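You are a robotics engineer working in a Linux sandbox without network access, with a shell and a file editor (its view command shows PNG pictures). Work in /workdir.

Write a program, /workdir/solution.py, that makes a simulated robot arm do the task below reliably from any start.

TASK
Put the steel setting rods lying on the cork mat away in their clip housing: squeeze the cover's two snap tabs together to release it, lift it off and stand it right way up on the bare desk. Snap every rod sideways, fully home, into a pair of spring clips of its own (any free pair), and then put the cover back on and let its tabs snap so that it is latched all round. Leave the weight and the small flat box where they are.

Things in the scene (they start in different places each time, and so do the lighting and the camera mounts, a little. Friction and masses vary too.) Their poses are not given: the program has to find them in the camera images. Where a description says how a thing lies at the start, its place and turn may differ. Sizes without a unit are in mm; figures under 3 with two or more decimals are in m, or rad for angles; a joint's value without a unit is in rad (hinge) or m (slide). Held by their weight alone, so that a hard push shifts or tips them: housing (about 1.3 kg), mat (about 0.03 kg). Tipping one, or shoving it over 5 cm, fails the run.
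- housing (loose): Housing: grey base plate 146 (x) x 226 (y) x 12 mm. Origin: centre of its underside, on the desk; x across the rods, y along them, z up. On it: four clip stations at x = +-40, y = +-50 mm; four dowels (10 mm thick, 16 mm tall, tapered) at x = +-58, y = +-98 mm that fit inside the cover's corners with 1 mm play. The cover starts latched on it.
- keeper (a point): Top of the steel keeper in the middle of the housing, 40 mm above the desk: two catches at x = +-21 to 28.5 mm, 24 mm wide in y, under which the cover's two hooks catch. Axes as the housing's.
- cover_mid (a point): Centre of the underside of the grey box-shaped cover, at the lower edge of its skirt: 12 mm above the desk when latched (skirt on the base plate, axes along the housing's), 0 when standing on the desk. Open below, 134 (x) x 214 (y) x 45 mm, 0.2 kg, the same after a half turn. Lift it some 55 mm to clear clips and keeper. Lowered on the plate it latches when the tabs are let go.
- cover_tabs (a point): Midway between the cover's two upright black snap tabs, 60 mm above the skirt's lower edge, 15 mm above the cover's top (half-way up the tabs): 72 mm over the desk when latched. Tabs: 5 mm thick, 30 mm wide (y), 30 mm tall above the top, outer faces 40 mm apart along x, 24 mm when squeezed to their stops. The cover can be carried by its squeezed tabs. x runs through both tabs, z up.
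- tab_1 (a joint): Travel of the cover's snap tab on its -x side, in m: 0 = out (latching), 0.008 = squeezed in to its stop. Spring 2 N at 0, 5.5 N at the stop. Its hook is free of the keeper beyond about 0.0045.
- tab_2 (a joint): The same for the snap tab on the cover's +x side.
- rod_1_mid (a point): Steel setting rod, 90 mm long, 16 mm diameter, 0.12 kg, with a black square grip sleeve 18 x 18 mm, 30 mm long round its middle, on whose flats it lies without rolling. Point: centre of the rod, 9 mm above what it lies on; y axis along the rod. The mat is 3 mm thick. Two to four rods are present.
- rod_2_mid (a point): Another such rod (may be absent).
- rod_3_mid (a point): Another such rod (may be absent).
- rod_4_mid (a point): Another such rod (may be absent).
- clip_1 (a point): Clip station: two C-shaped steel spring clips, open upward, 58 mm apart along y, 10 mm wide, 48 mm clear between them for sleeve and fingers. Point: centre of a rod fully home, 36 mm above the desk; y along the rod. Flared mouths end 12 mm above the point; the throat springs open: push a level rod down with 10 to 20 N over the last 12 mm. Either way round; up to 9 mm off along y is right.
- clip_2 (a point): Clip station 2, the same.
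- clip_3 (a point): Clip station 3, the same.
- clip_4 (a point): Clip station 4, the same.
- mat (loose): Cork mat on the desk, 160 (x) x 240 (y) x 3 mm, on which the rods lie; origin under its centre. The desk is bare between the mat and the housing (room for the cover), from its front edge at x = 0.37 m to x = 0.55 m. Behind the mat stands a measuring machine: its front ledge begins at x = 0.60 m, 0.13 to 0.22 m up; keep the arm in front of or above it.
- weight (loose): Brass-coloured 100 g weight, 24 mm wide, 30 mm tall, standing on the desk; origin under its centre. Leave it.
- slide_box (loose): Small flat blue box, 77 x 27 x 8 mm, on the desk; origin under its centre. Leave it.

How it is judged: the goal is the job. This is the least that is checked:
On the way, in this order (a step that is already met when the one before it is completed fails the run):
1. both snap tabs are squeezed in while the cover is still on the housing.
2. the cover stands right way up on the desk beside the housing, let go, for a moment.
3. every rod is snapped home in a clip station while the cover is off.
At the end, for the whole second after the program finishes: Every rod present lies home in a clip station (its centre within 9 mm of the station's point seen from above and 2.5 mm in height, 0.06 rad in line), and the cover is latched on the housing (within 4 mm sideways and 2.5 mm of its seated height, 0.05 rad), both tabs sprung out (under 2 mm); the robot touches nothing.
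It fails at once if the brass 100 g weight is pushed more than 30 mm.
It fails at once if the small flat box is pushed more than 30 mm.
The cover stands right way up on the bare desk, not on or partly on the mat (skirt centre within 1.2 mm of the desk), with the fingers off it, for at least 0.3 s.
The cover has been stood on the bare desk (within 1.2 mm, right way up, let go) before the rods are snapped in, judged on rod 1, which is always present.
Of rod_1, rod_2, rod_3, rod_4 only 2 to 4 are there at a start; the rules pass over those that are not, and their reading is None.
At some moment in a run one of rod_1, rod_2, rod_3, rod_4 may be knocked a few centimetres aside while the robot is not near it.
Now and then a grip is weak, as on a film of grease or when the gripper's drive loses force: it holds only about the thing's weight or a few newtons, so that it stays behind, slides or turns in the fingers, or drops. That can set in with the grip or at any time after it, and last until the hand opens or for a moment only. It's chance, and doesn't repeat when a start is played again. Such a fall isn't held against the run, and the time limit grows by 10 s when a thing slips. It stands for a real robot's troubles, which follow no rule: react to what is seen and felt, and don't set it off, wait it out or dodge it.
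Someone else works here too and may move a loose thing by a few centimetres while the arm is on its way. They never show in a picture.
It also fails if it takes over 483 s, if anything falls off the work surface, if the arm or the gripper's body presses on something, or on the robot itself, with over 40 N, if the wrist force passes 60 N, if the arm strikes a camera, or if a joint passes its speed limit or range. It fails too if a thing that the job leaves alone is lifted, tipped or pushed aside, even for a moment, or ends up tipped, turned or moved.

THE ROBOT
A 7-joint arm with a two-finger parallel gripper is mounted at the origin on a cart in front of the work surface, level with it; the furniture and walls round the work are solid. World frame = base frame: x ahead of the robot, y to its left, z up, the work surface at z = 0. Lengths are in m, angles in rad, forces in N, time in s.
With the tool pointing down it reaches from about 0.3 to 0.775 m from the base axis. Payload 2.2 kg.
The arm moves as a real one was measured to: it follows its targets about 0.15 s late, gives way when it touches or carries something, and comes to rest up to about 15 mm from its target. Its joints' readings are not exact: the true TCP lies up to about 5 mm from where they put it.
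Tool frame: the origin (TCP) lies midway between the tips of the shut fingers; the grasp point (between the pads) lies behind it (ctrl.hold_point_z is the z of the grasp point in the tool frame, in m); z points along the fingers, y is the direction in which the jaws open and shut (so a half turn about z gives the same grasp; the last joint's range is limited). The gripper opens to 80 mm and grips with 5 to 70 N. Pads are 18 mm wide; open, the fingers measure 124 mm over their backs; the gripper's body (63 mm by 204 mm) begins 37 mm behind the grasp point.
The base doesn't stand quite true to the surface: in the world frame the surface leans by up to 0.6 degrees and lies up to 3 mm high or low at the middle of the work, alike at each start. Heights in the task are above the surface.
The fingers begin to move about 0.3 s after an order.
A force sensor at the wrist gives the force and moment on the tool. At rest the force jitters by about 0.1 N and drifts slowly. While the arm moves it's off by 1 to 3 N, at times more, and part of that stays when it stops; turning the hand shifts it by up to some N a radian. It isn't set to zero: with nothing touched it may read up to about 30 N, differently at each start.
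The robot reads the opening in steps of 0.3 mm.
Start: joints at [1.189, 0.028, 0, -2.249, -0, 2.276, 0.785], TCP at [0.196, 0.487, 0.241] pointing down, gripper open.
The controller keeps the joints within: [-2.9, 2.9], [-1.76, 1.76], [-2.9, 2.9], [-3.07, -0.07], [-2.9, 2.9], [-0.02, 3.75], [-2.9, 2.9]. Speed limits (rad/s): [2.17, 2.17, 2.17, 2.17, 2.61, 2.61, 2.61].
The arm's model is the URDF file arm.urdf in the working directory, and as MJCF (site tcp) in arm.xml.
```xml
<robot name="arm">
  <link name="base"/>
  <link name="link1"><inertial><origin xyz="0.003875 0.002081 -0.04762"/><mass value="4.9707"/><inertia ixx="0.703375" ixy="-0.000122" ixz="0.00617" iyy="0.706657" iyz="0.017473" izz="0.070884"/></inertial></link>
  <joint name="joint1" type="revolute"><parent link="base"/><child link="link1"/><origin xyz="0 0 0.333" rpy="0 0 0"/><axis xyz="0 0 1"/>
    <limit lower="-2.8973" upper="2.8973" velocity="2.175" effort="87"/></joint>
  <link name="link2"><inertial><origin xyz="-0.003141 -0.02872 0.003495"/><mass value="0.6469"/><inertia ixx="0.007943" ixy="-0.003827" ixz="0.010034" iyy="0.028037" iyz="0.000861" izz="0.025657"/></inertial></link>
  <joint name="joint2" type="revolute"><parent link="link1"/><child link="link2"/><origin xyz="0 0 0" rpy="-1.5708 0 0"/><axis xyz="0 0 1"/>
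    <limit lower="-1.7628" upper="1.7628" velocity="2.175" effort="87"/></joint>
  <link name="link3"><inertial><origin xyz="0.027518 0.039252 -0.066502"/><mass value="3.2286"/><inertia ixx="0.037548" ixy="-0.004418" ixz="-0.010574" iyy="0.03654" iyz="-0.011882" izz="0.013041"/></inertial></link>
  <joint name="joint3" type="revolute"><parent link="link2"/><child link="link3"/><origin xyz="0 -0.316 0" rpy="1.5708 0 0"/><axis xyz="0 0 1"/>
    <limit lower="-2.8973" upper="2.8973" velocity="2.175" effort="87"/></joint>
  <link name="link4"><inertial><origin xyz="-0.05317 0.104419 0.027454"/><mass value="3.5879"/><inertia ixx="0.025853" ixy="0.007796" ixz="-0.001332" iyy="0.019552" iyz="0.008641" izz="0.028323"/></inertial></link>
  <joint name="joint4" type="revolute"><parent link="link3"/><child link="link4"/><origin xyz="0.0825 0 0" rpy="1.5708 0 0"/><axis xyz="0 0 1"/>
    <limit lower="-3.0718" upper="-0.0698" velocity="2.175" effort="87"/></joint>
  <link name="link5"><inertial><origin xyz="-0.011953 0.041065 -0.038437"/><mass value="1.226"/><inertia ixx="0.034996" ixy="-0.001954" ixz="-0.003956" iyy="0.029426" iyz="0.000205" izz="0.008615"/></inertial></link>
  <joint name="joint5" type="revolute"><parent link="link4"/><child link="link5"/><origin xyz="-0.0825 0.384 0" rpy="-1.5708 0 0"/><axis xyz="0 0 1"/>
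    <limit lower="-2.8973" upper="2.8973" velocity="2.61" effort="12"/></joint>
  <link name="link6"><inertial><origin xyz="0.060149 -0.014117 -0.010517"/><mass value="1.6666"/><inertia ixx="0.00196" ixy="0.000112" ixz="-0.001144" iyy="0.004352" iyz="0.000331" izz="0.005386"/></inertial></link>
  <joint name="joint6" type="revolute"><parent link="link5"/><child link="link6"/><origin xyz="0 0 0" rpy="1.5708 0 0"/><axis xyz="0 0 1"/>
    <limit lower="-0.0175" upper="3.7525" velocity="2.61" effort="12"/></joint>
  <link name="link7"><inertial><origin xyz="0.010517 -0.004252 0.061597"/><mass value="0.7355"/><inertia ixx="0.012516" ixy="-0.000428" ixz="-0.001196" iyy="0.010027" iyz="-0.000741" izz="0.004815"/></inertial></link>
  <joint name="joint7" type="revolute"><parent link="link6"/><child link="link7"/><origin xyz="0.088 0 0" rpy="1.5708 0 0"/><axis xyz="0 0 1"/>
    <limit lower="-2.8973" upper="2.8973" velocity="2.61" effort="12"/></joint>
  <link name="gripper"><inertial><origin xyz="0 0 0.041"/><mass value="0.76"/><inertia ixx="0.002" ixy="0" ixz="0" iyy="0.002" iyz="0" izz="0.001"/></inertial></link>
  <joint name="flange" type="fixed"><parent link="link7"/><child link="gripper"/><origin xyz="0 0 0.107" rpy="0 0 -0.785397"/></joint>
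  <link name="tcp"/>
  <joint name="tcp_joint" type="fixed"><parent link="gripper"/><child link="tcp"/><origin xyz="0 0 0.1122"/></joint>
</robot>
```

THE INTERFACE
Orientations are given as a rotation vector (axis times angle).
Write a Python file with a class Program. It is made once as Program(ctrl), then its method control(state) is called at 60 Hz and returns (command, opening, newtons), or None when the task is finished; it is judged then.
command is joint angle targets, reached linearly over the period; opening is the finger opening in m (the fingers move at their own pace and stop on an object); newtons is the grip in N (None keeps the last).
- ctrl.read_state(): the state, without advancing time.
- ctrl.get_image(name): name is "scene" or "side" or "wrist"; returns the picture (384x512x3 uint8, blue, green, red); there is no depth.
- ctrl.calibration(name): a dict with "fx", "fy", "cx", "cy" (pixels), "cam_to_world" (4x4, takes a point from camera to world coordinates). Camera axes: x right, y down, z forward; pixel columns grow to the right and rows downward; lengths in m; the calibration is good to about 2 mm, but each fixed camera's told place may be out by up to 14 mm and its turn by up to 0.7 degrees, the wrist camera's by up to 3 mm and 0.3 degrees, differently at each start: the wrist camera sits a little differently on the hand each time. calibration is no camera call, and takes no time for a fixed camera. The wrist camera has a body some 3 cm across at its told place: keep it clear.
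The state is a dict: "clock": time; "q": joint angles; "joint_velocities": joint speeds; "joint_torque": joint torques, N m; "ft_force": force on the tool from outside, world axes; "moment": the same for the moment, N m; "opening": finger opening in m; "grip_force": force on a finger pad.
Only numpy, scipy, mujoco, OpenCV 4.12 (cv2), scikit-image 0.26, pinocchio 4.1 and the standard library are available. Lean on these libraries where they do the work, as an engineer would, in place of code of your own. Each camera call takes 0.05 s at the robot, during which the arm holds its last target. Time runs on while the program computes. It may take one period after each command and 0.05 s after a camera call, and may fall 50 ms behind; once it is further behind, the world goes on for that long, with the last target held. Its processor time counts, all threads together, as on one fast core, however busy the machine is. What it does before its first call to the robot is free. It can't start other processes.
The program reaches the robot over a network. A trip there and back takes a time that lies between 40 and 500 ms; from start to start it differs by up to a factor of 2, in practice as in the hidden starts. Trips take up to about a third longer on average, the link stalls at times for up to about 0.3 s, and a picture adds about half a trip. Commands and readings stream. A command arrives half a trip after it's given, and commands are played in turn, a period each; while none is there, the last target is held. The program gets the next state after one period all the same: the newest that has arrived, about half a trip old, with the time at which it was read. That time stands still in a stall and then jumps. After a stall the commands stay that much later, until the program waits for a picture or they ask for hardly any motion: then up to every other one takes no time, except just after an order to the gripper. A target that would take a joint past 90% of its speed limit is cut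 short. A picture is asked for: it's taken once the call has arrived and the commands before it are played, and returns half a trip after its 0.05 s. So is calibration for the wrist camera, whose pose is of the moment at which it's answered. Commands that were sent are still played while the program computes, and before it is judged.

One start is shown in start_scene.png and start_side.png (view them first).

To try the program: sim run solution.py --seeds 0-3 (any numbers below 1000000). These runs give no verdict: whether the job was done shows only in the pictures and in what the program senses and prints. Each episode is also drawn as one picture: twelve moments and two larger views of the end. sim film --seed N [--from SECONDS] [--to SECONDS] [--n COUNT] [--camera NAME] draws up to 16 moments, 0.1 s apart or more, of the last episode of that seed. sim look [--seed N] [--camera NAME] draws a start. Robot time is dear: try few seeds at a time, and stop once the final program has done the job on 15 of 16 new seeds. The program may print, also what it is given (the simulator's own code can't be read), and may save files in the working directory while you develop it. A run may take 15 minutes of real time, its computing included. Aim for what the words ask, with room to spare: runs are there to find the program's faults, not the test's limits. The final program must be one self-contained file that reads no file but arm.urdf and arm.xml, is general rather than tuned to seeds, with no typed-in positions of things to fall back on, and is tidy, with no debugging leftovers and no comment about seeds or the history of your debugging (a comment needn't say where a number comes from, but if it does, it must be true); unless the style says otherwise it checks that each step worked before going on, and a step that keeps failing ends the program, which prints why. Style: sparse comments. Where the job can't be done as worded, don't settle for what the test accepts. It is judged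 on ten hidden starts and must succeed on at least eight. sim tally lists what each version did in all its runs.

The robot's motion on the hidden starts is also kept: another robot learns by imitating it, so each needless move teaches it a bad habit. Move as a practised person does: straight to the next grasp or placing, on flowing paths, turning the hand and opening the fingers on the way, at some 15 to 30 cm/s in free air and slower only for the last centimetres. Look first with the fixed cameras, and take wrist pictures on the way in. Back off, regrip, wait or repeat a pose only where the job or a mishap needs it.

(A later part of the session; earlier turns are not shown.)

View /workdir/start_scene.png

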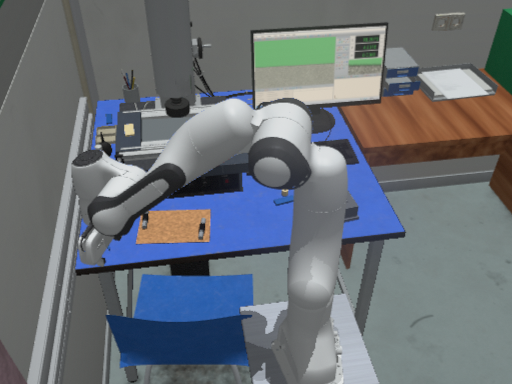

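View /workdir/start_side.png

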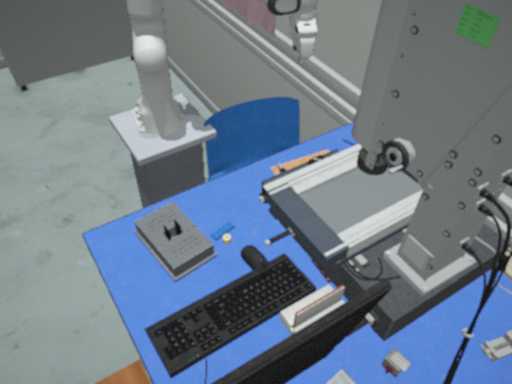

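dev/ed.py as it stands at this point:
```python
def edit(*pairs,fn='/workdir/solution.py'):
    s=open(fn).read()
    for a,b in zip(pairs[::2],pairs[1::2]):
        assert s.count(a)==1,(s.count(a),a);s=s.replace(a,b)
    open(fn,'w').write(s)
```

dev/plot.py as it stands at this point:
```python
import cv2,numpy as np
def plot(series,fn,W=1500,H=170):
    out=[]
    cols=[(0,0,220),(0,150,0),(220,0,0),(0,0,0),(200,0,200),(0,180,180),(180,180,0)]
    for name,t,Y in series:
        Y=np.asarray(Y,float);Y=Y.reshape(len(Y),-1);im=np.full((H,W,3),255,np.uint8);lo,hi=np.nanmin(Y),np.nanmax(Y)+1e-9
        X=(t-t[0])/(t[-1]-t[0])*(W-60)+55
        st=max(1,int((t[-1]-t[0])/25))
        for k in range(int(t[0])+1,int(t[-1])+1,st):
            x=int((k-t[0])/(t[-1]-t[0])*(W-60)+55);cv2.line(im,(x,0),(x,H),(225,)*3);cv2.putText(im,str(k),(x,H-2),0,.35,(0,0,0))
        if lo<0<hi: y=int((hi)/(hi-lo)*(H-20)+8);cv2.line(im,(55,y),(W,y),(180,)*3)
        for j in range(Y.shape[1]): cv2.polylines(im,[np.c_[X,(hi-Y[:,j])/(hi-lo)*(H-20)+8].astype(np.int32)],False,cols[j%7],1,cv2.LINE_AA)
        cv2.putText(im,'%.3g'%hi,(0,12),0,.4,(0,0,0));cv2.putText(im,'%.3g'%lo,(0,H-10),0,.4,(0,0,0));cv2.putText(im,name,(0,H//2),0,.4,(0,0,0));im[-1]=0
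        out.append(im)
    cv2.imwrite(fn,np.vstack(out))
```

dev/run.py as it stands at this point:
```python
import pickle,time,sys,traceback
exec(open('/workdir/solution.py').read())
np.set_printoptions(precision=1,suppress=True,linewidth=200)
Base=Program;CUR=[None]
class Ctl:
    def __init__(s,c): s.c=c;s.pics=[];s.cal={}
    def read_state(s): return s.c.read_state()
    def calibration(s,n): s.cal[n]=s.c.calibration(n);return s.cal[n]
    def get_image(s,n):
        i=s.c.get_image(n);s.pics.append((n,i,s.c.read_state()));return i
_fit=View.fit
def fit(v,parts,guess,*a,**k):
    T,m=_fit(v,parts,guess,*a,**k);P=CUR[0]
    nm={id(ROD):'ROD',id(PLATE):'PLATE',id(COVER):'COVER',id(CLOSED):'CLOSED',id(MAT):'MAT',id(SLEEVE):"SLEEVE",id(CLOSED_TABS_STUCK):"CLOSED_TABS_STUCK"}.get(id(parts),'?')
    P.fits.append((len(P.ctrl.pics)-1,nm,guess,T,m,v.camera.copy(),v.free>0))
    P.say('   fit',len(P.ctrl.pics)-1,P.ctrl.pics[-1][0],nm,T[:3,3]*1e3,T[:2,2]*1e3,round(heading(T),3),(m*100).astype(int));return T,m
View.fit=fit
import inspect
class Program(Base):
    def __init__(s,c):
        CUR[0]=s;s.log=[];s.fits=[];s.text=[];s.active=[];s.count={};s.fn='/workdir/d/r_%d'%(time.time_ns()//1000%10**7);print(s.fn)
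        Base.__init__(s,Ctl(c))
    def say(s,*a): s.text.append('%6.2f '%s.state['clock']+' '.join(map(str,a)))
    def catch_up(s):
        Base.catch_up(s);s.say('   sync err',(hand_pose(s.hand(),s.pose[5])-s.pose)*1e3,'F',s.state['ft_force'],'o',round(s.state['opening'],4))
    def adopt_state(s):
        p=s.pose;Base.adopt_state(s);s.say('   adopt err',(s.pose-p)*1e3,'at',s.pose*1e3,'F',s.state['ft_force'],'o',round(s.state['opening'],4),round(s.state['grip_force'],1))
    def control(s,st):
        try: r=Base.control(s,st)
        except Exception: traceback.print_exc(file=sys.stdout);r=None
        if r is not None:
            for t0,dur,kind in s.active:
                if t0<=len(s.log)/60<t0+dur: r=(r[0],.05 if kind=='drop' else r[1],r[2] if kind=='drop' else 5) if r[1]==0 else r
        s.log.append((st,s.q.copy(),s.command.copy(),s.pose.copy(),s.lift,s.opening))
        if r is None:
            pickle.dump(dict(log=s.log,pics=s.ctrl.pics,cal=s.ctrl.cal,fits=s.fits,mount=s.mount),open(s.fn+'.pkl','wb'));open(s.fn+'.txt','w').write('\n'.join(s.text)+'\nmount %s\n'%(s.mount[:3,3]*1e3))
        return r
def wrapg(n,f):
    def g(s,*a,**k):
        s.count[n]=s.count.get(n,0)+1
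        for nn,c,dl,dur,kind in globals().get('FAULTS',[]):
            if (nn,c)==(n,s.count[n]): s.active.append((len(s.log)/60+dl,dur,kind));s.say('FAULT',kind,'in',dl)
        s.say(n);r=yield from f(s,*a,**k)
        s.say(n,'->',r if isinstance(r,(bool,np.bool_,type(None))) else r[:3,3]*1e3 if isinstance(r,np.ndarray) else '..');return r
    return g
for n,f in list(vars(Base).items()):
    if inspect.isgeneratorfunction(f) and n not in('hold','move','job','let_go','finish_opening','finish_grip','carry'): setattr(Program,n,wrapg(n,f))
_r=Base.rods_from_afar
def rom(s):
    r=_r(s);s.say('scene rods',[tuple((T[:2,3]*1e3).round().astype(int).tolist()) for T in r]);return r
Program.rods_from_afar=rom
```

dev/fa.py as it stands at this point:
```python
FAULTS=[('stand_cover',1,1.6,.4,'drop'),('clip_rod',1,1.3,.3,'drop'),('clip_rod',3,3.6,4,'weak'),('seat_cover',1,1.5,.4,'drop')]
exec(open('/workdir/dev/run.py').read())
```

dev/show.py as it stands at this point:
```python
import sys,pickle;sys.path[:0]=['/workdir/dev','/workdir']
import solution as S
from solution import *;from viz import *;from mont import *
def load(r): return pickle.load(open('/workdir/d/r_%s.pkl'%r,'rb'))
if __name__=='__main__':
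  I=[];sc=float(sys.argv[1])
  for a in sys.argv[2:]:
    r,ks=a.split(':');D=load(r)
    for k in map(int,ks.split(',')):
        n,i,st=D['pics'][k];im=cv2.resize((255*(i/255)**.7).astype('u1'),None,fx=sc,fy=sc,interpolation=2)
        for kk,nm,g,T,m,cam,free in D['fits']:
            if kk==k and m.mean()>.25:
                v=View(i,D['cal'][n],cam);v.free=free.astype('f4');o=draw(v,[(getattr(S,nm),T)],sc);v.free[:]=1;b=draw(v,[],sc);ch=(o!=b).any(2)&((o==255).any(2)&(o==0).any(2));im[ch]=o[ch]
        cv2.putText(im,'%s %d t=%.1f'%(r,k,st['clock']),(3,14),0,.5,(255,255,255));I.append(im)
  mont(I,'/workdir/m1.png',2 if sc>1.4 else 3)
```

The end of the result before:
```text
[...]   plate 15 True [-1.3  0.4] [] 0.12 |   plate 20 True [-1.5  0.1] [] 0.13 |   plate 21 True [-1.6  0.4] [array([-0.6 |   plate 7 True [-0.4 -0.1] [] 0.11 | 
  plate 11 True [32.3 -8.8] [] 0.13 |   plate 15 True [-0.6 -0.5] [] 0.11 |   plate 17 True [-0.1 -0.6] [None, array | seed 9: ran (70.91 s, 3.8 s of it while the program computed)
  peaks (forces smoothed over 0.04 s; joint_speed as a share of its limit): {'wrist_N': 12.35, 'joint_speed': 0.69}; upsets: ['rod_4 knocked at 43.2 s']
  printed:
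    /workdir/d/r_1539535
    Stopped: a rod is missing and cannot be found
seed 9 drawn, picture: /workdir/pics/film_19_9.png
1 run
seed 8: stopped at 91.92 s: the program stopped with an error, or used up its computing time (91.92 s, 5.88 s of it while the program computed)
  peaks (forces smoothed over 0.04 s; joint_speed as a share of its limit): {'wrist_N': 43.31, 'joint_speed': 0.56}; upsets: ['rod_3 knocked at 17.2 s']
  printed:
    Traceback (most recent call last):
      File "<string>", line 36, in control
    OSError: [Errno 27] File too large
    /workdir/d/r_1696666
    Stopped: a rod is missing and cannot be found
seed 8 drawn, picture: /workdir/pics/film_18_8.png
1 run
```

```bash
cd /workdir; rm d/r_1696666.pkl; python3 - <<'E'
import sys;sys.path.insert(0,'dev')
from ed import edit
edit("v.free>0))","np.packbits(v.free>0)))","pics=s.ctrl.pics,cal","pics=[(n,cv2.imencode('.jpg',i,[1,100,cv2.IMWRITE_JPEG_SAMPLING_FACTOR,cv2.IMWRITE_JPEG_SAMPLING_FACTOR_444])[1],t) for n,i,t in s.ctrl.pics],cal",fn='dev/run.py')
edit("def load(r): return pickle.load(open('/workdir/d/r_%s.pkl'%r,'rb'))","""def load(r):
    D=pickle.load(open('/workdir/d/r_%s.pkl'%r,'rb'));D['pics']=[(n,i if i.ndim==3 else cv2.imdecode(i,1),t) for n,i,t in D['pics']]
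    D['fits']=[f[:6]+(f[6] if f[6].ndim==2 else np.unpackbits(f[6]).reshape(384,512),) for f in D['fits']];return D""",fn='dev/show.py')
E
grep -v -E "adopt|side PLATE|scene MAT| \[ *0 +0 +[0-9]+( +[0-9]+ +[0-9]+)?\]" d/r_1539535.txt | cut -c1-130; python3 dev/show.py 1.2 9674222:11,19,27 9703905:7 1845477:15 9820003:11
```

View /workdir/m1.png

View /workdir/pics/film_18_8.png

```text
  0.39    fit 0 side CLOSED [ 564.2 -246.1    0.2] [-8.5 -1.2] 1.735 [100   0   0  98]
  1.46 take_cover_off
  1.46 find_cover
  5.62    fit 2 wrist CLOSED [ 568.6 -251.1    0.3] [-9.6 -0.4] 1.735 [100  55  39   0]
  5.62 find_cover -> False
  5.62 reach_for_tabs
  6.93 reach_for_tabs -> True
  7.60 FAULT drop in 0.5
  7.60 stand_cover
  7.60 carry_cover
 10.25    sync err [ 1.3 -1.1  1.9 -0.1 -5.   3.5] F [-2.8 -0.3 -3.6] o 0.0005
 10.25 carry_cover -> False
 10.25 stand_cover -> False
 11.42 find_cover
 13.14    fit 4 wrist COVER [ 509.8 -123.9    0.2] [-8.5 -1.7] -0.596 [1 0 9]
 13.14    fit 4 wrist COVER [ 536.8 -158.1   51.7] [-190.8  702.4] 0.008 [3 3 0]
 13.14    fit 4 wrist COVER [ 544.1 -164.6   10.7] [-231.6  185.4] -1.038 [38 32 20]
 13.14    fit 4 wrist COVER [ 536.  -175.5  104.8] [-420.   750.8] 0.424 [ 4  0 30]
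 14.97    fit 5 wrist COVER [ 538.9 -161.7    6. ] [-8.7 -1.7] -1.053 [38  0  0]
 14.97    fit 5 wrist COVER [ 538.1 -163.8   20.2] [-156.7  265. ] -1.056 [ 70 100  76]
 14.97 find_cover -> False
 14.97 reach_for_tabs
 17.21 reach_for_tabs -> True
 17.87 stand_cover
 17.87 carry_cover
 20.29 carry_cover -> True
 20.66    sync err [  1.6  -1.2   0.2  -0.3 -10.3   5. ] F [-2.4 -0.4 20.4] o 0.0218
 20.66 stand_cover -> True
 20.91 take_cover_off -> None
 20.91 stow_rods
 20.91 next_rod
 21.52 scene rods [(539, 438), (513, 307)]
 21.63 find_rod
 24.27    fit 8 wrist ROD [506.7 297.7  13.1] [-7.7  1.3] 1.536 [100 100  76  88  97]
 24.27 find_rod -> ..
 24.27 next_rod -> ..
 24.27 stow_rod
 26.18 FAULT drop in 2.6
 26.18 clip_rod
 29.93 lay_rod_down
 31.03 scene rods [(539, 438)]
 31.77    sync err [ 0.3 -0.1  0.5 -0.4 -1.3 -0. ] F [-4.8 -3.8 -3.2] o 0.0005
 31.77 lay_rod_down -> [ 606.8 -199.1   20.4]
 31.77 clip_rod -> [ 606.8 -199.1   20.4]
 31.77 stow_rod -> [ 606.8 -199.1   20.4]
 32.02 next_rod
 32.77 find_rod
 33.92    fit 12 wrist PLATE [ 568.7 -250.7    0.2] [-8.5 -1.2] 1.736 [99]
 33.92    fit 12 wrist SLEEVE [ 606.6 -205.7   35.6] [-8. -2.] 1.742 [87 62 44]
 33.92    fit 12 wrist SLEEVE [ 611.  -203.2   44.2] [-9.3 -1.7] 1.741 [ 0 75 29]
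 33.92 find_rod -> ..
 33.92 next_rod -> ..
 33.92 stow_rod
 35.89 clip_rod
 37.56    fit 13 wrist ROD [ 0.5  0.3 -5.6] [0.3 0.1] 1.57 [ 0 57  0  0 59]
 37.56    fit 13 wrist PLATE [ 568.8 -251.1    0.2] [-8.5 -1.2] 1.735 [96]
 39.45    sync err [-2.   0.5 -2.2  2.7  3.7  0. ] F [-6.6 -4.   8.6] o 0.0193
 39.45 clip_rod -> None
 39.45 stow_rod -> None
 39.70 next_rod
 40.29 scene rods [(539, 438)]
 40.29 find_rod
 44.47    fit 15 wrist ROD [468.  479.    8.9] [-9.1 -2.4] 1.501 [100   0  89 100  25]
 44.47 find_rod -> ..
 44.47 find_rod
 45.88    fit 16 wrist ROD [468.2 478.3   9.9] [-7.1  1.4] 1.499 [100 100  75 100 100]
 45.88 find_rod -> ..
 45.88 next_rod -> ..
 45.88 stow_rod
 47.74 FAULT drop in 2.1
 47.74 clip_rod
 51.25 clip_rod -> [ 509.5 -162.    19.6]
 51.25 stow_rod -> [ 509.5 -162.    19.6]
 51.50 next_rod
 52.25 find_rod
 53.58    fit 18 wrist PLATE [ 568.9 -251.8    0.2] [-8.5 -1.2] 1.734 [100]
 53.58 find_rod -> None
 53.58 find_rod
 55.49    fit 19 wrist PLATE [ 569.3 -251.6    0.2] [-8.5 -1.2] 1.735 [86]
 55.49    fit 19 wrist ROD [ 617.1 -213.     9.8] [-8.3 -3.1] 1.679 [25  0 45 60 42]
 55.49    fit 19 wrist ROD [ 611.5 -204.7   34.7] [   7.7 -109.5] 1.73 [  0 100  92  50  48]
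 55.49    fit 19 wrist ROD [ 611.3 -204.4   35.5] [  7.9 -94.1] 1.718 [ 25 100  94  25  48]
 55.49    fit 19 wrist ROD [ 500.2 -300.4    8.2] [-8.7 -0.8] 2.505 [ 0 28  3  0 52]
 55.49    fit 19 wrist ROD [ 502.2 -298.9   11.9] [-30.1 -24.1] 2.445 [ 0 28  3  0 50]
 55.49 find_rod -> None
 55.49 find_rod
 59.86 find_rod -> None
 59.86 find_rod
 61.69 find_rod -> None
 61.69 find_rod
 64.17    fit 22 wrist ROD [501.   -4.2  51.9] [-37.2  23.1] 2.924 [100 100  57  38  53]
 64.17 find_rod -> ..
 64.17 find_rod
 66.57 find_rod -> None
 66.57 find_rod
 68.92    fit 24 wrist PLATE [ 569.1 -251.3    0.2] [-8.5 -1.2] 1.734 [99]
 68.92 find_rod -> None
mount [ 69.2 -15.  -90.5]
```

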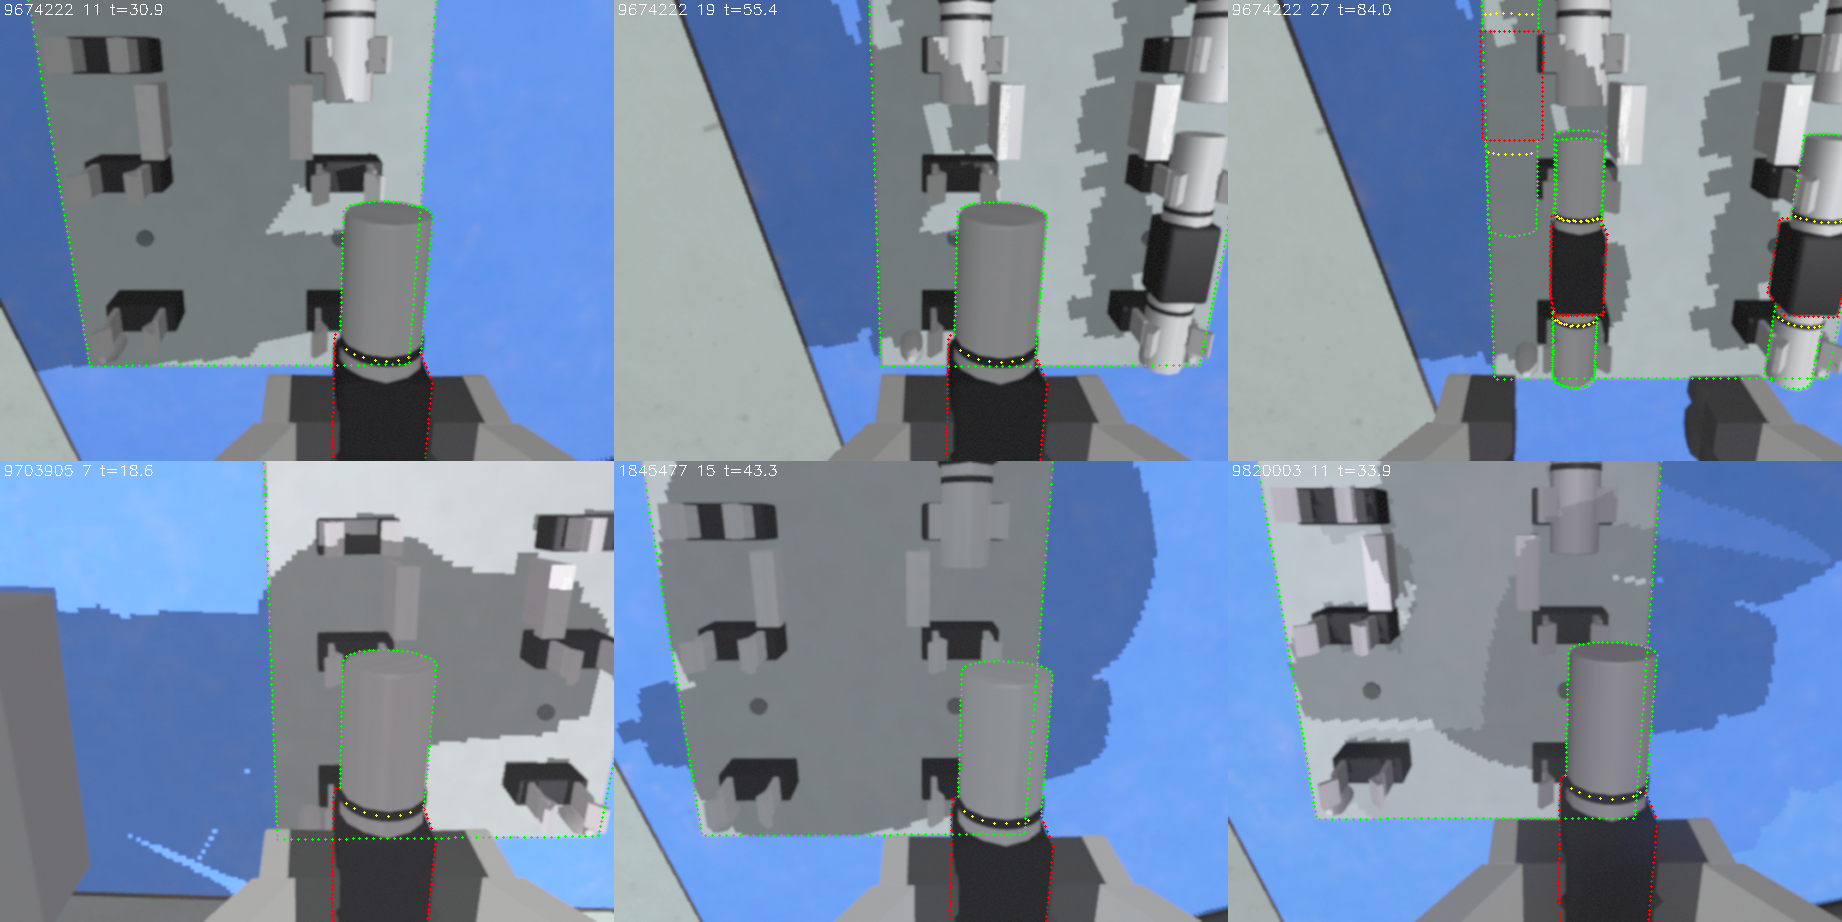

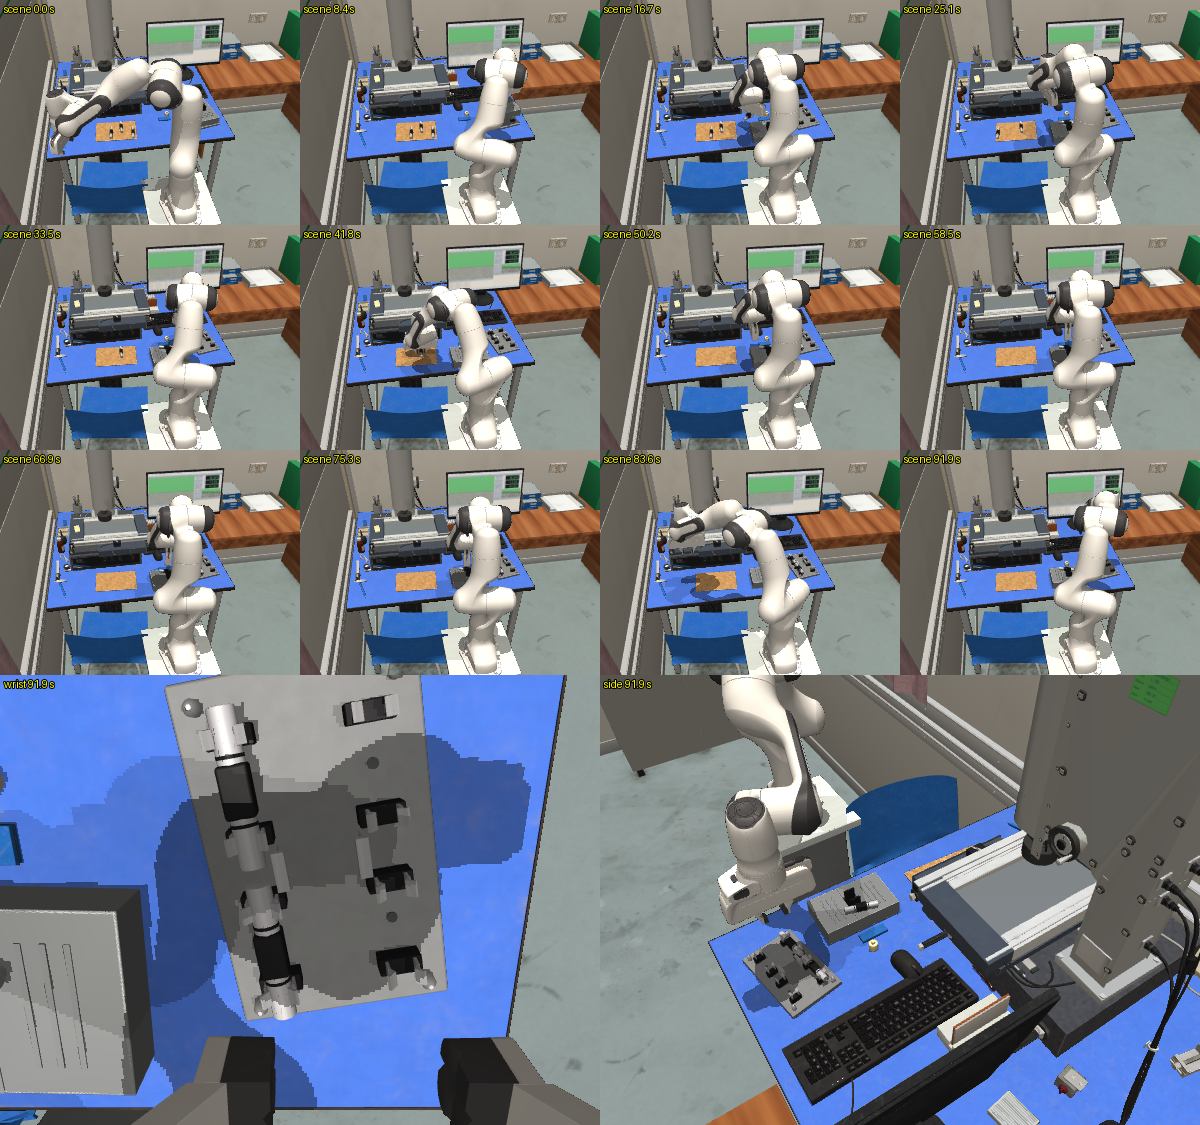

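```bash
cd /workdir; ls d/r_1696666*; python3 dev/show.py 1.2 1539535:2,4,5,11,12,13,18,22,23; grep "fit 23 " d/r_1539535.txt; sim film --seed 8 --from 14 --to 80 --n 16 --camera wrist
```

View /workdir/m1.png

```text
 66.57    fit 23 wrist ROD [500.6 -32.1   8.6] [-8.3 -1.3] 0.731 [ 0  0  7 16  9]
 66.57    fit 23 wrist ROD [500.9 -30.6  12.7] [ 28.3 -35.7] 0.702 [ 0  0 10 13 18]
 66.57    fit 23 wrist ROD [502.7  -8.3  50.6] [-10.8  -2.6] 0.745 [0 0 4 5 9]
 66.57    fit 23 wrist ROD [432.7 -29.    8. ] [-8.9 -0.9] 2.817 [ 0  0 31 25 33]
 66.57    fit 23 wrist ROD [435.5 -24.7  25.7] [-39.4   6.8] 2.762 [ 0  0 40 20 40]
 66.57    fit 23 wrist ROD [437.  -22.3  36. ] [-27.8   8.6] 2.744 [ 0  0 46 22 35]
 66.57    fit 23 wrist ROD [487.7  -9.3  16.5] [  7.9 -23.3] 1.596 [ 0  0 12 32  8]
 66.57    fit 23 wrist ROD [479.6 -52.2   7.8] [-8.2 -2.4] 0.055 [ 0  0 19  3 61]
 66.57    fit 23 wrist ROD [480.9 -47.8  23.5] [ 5.3 82. ] 0.076 [ 0  0 17 10 45]
 66.57    fit 23 wrist ROD [479.8 -37.2  50.8] [-41.   21.1] 1.496 [ 0  0  1 53 39]
picture: /workdir/pics/part_0_8.png
ls: cannot access 'd/r_1696666*': No such file or directory
```

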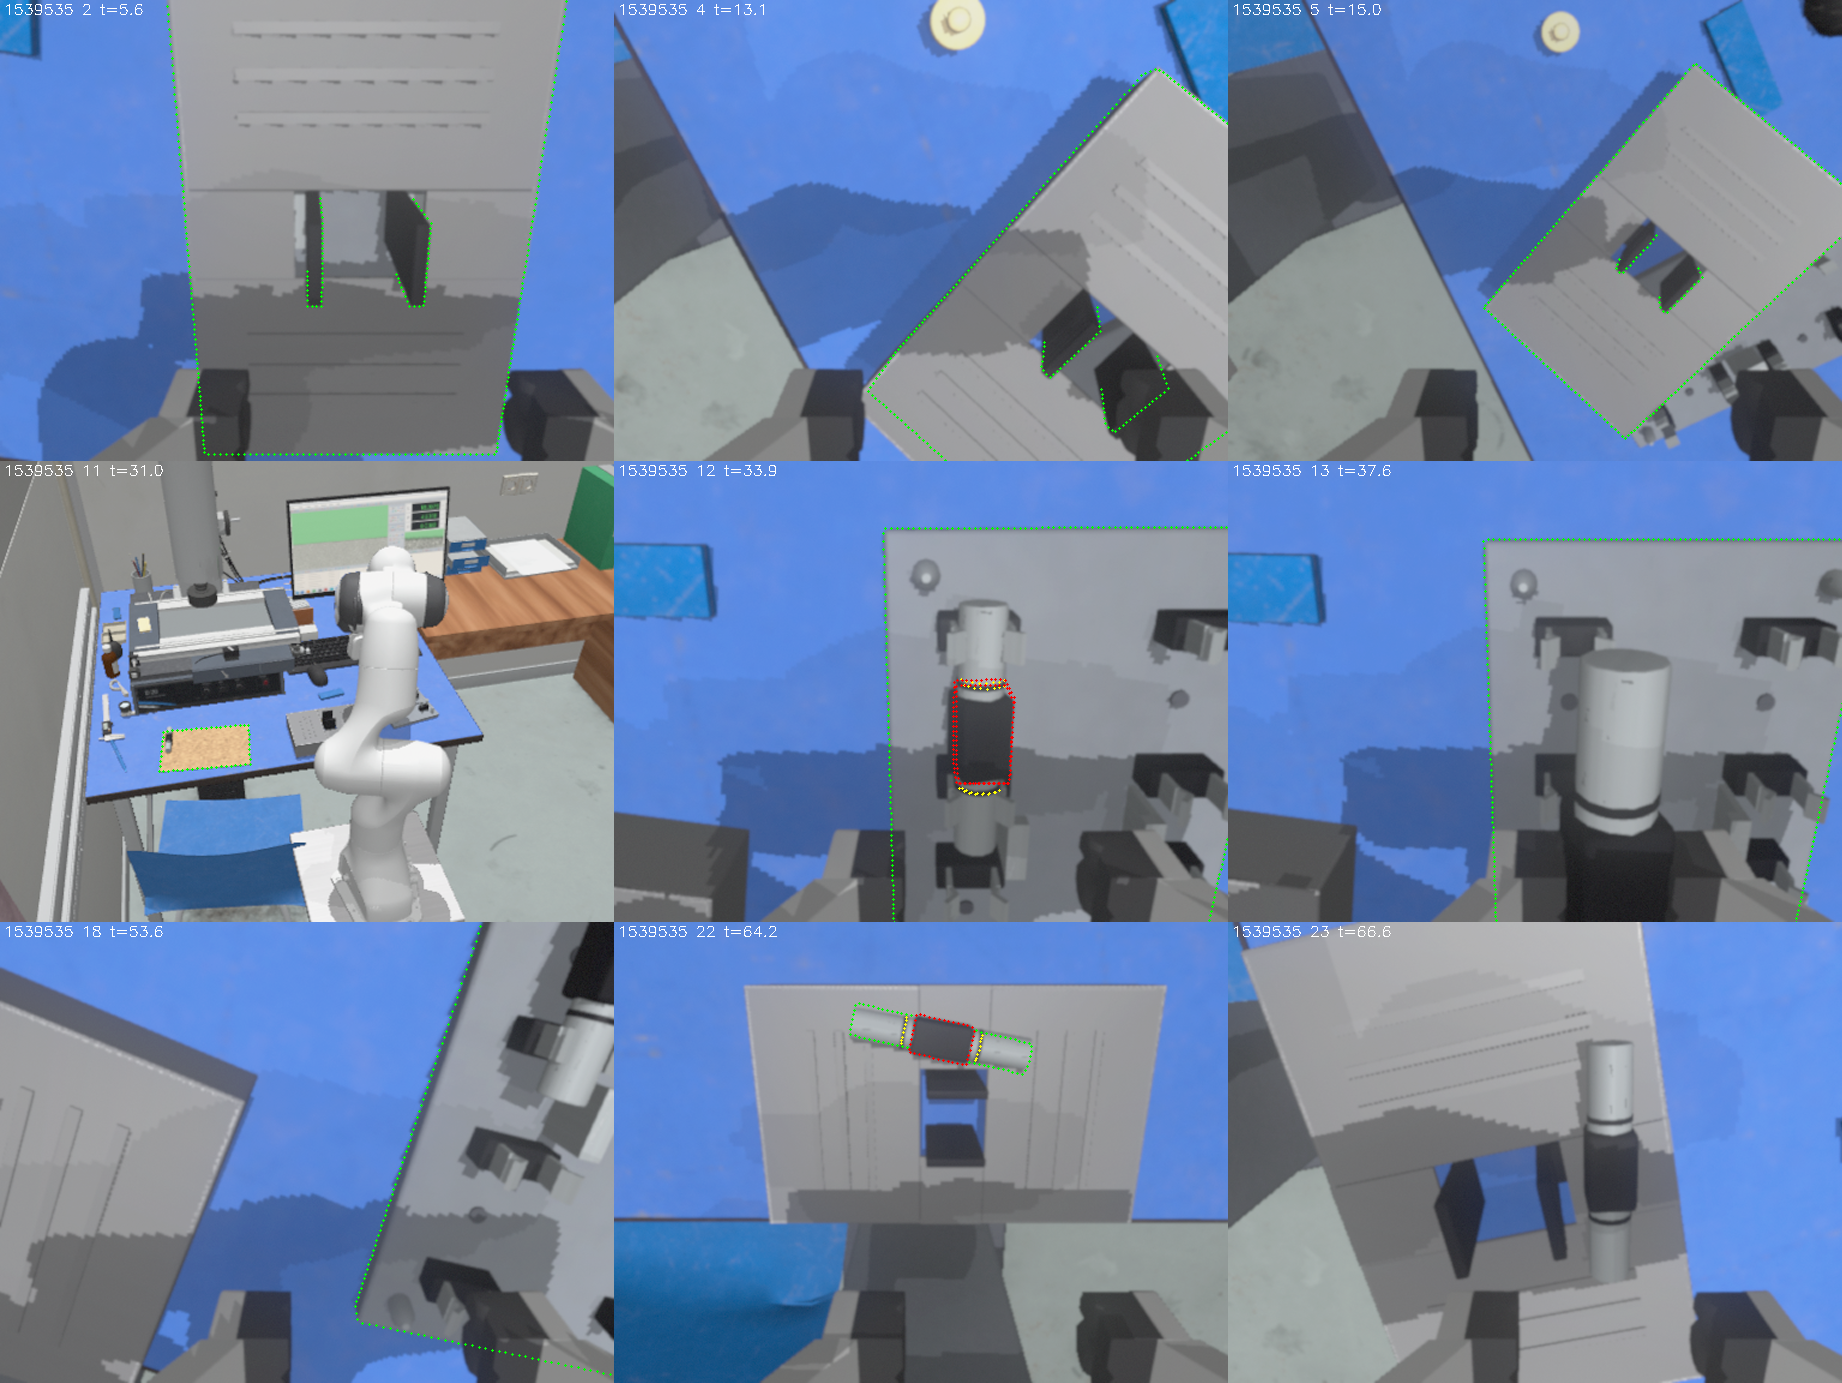

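View /workdir/pics/part_0_8.png

```bash
cd /workdir; cat > dev/pl.py <<'E'
from show import *;from plot import plot
A=Arm();L=load(sys.argv[1])['log'];a,b=(float(sys.argv[2]),float(sys.argv[3])) if len(sys.argv)>2 else (0,999)
L=[l for l in L if a<l[0]['clock']<b];t=np.array([l[0]['clock'] for l in L]);P=[];V=[];W=[];y=L[0][3][5]
for l in L:
    T=A.fk(l[0]['q']);p=hand_pose(T,y);y=p[5];P.append(p);v=A.jacobian(T[:3,3])@l[0]['joint_velocities'];V.append(np.linalg.norm(v[:3]));W.append(v[5])
P=np.array(P)
plot([('speed',t,V),('yawrate',t,W),('xy',t,P[:,:2]),('z',t,P[:,2]),('lean',t,P[:,3:5]),('F',t,[l[0]['ft_force'] for l in L]),('open',t,[[l[0]['opening'],l[0]['grip_force']/1000] for l in L])],'/workdir/m2.png')
E
python3 dev/pl.py 1539535 10 42
```

View /workdir/m2.png

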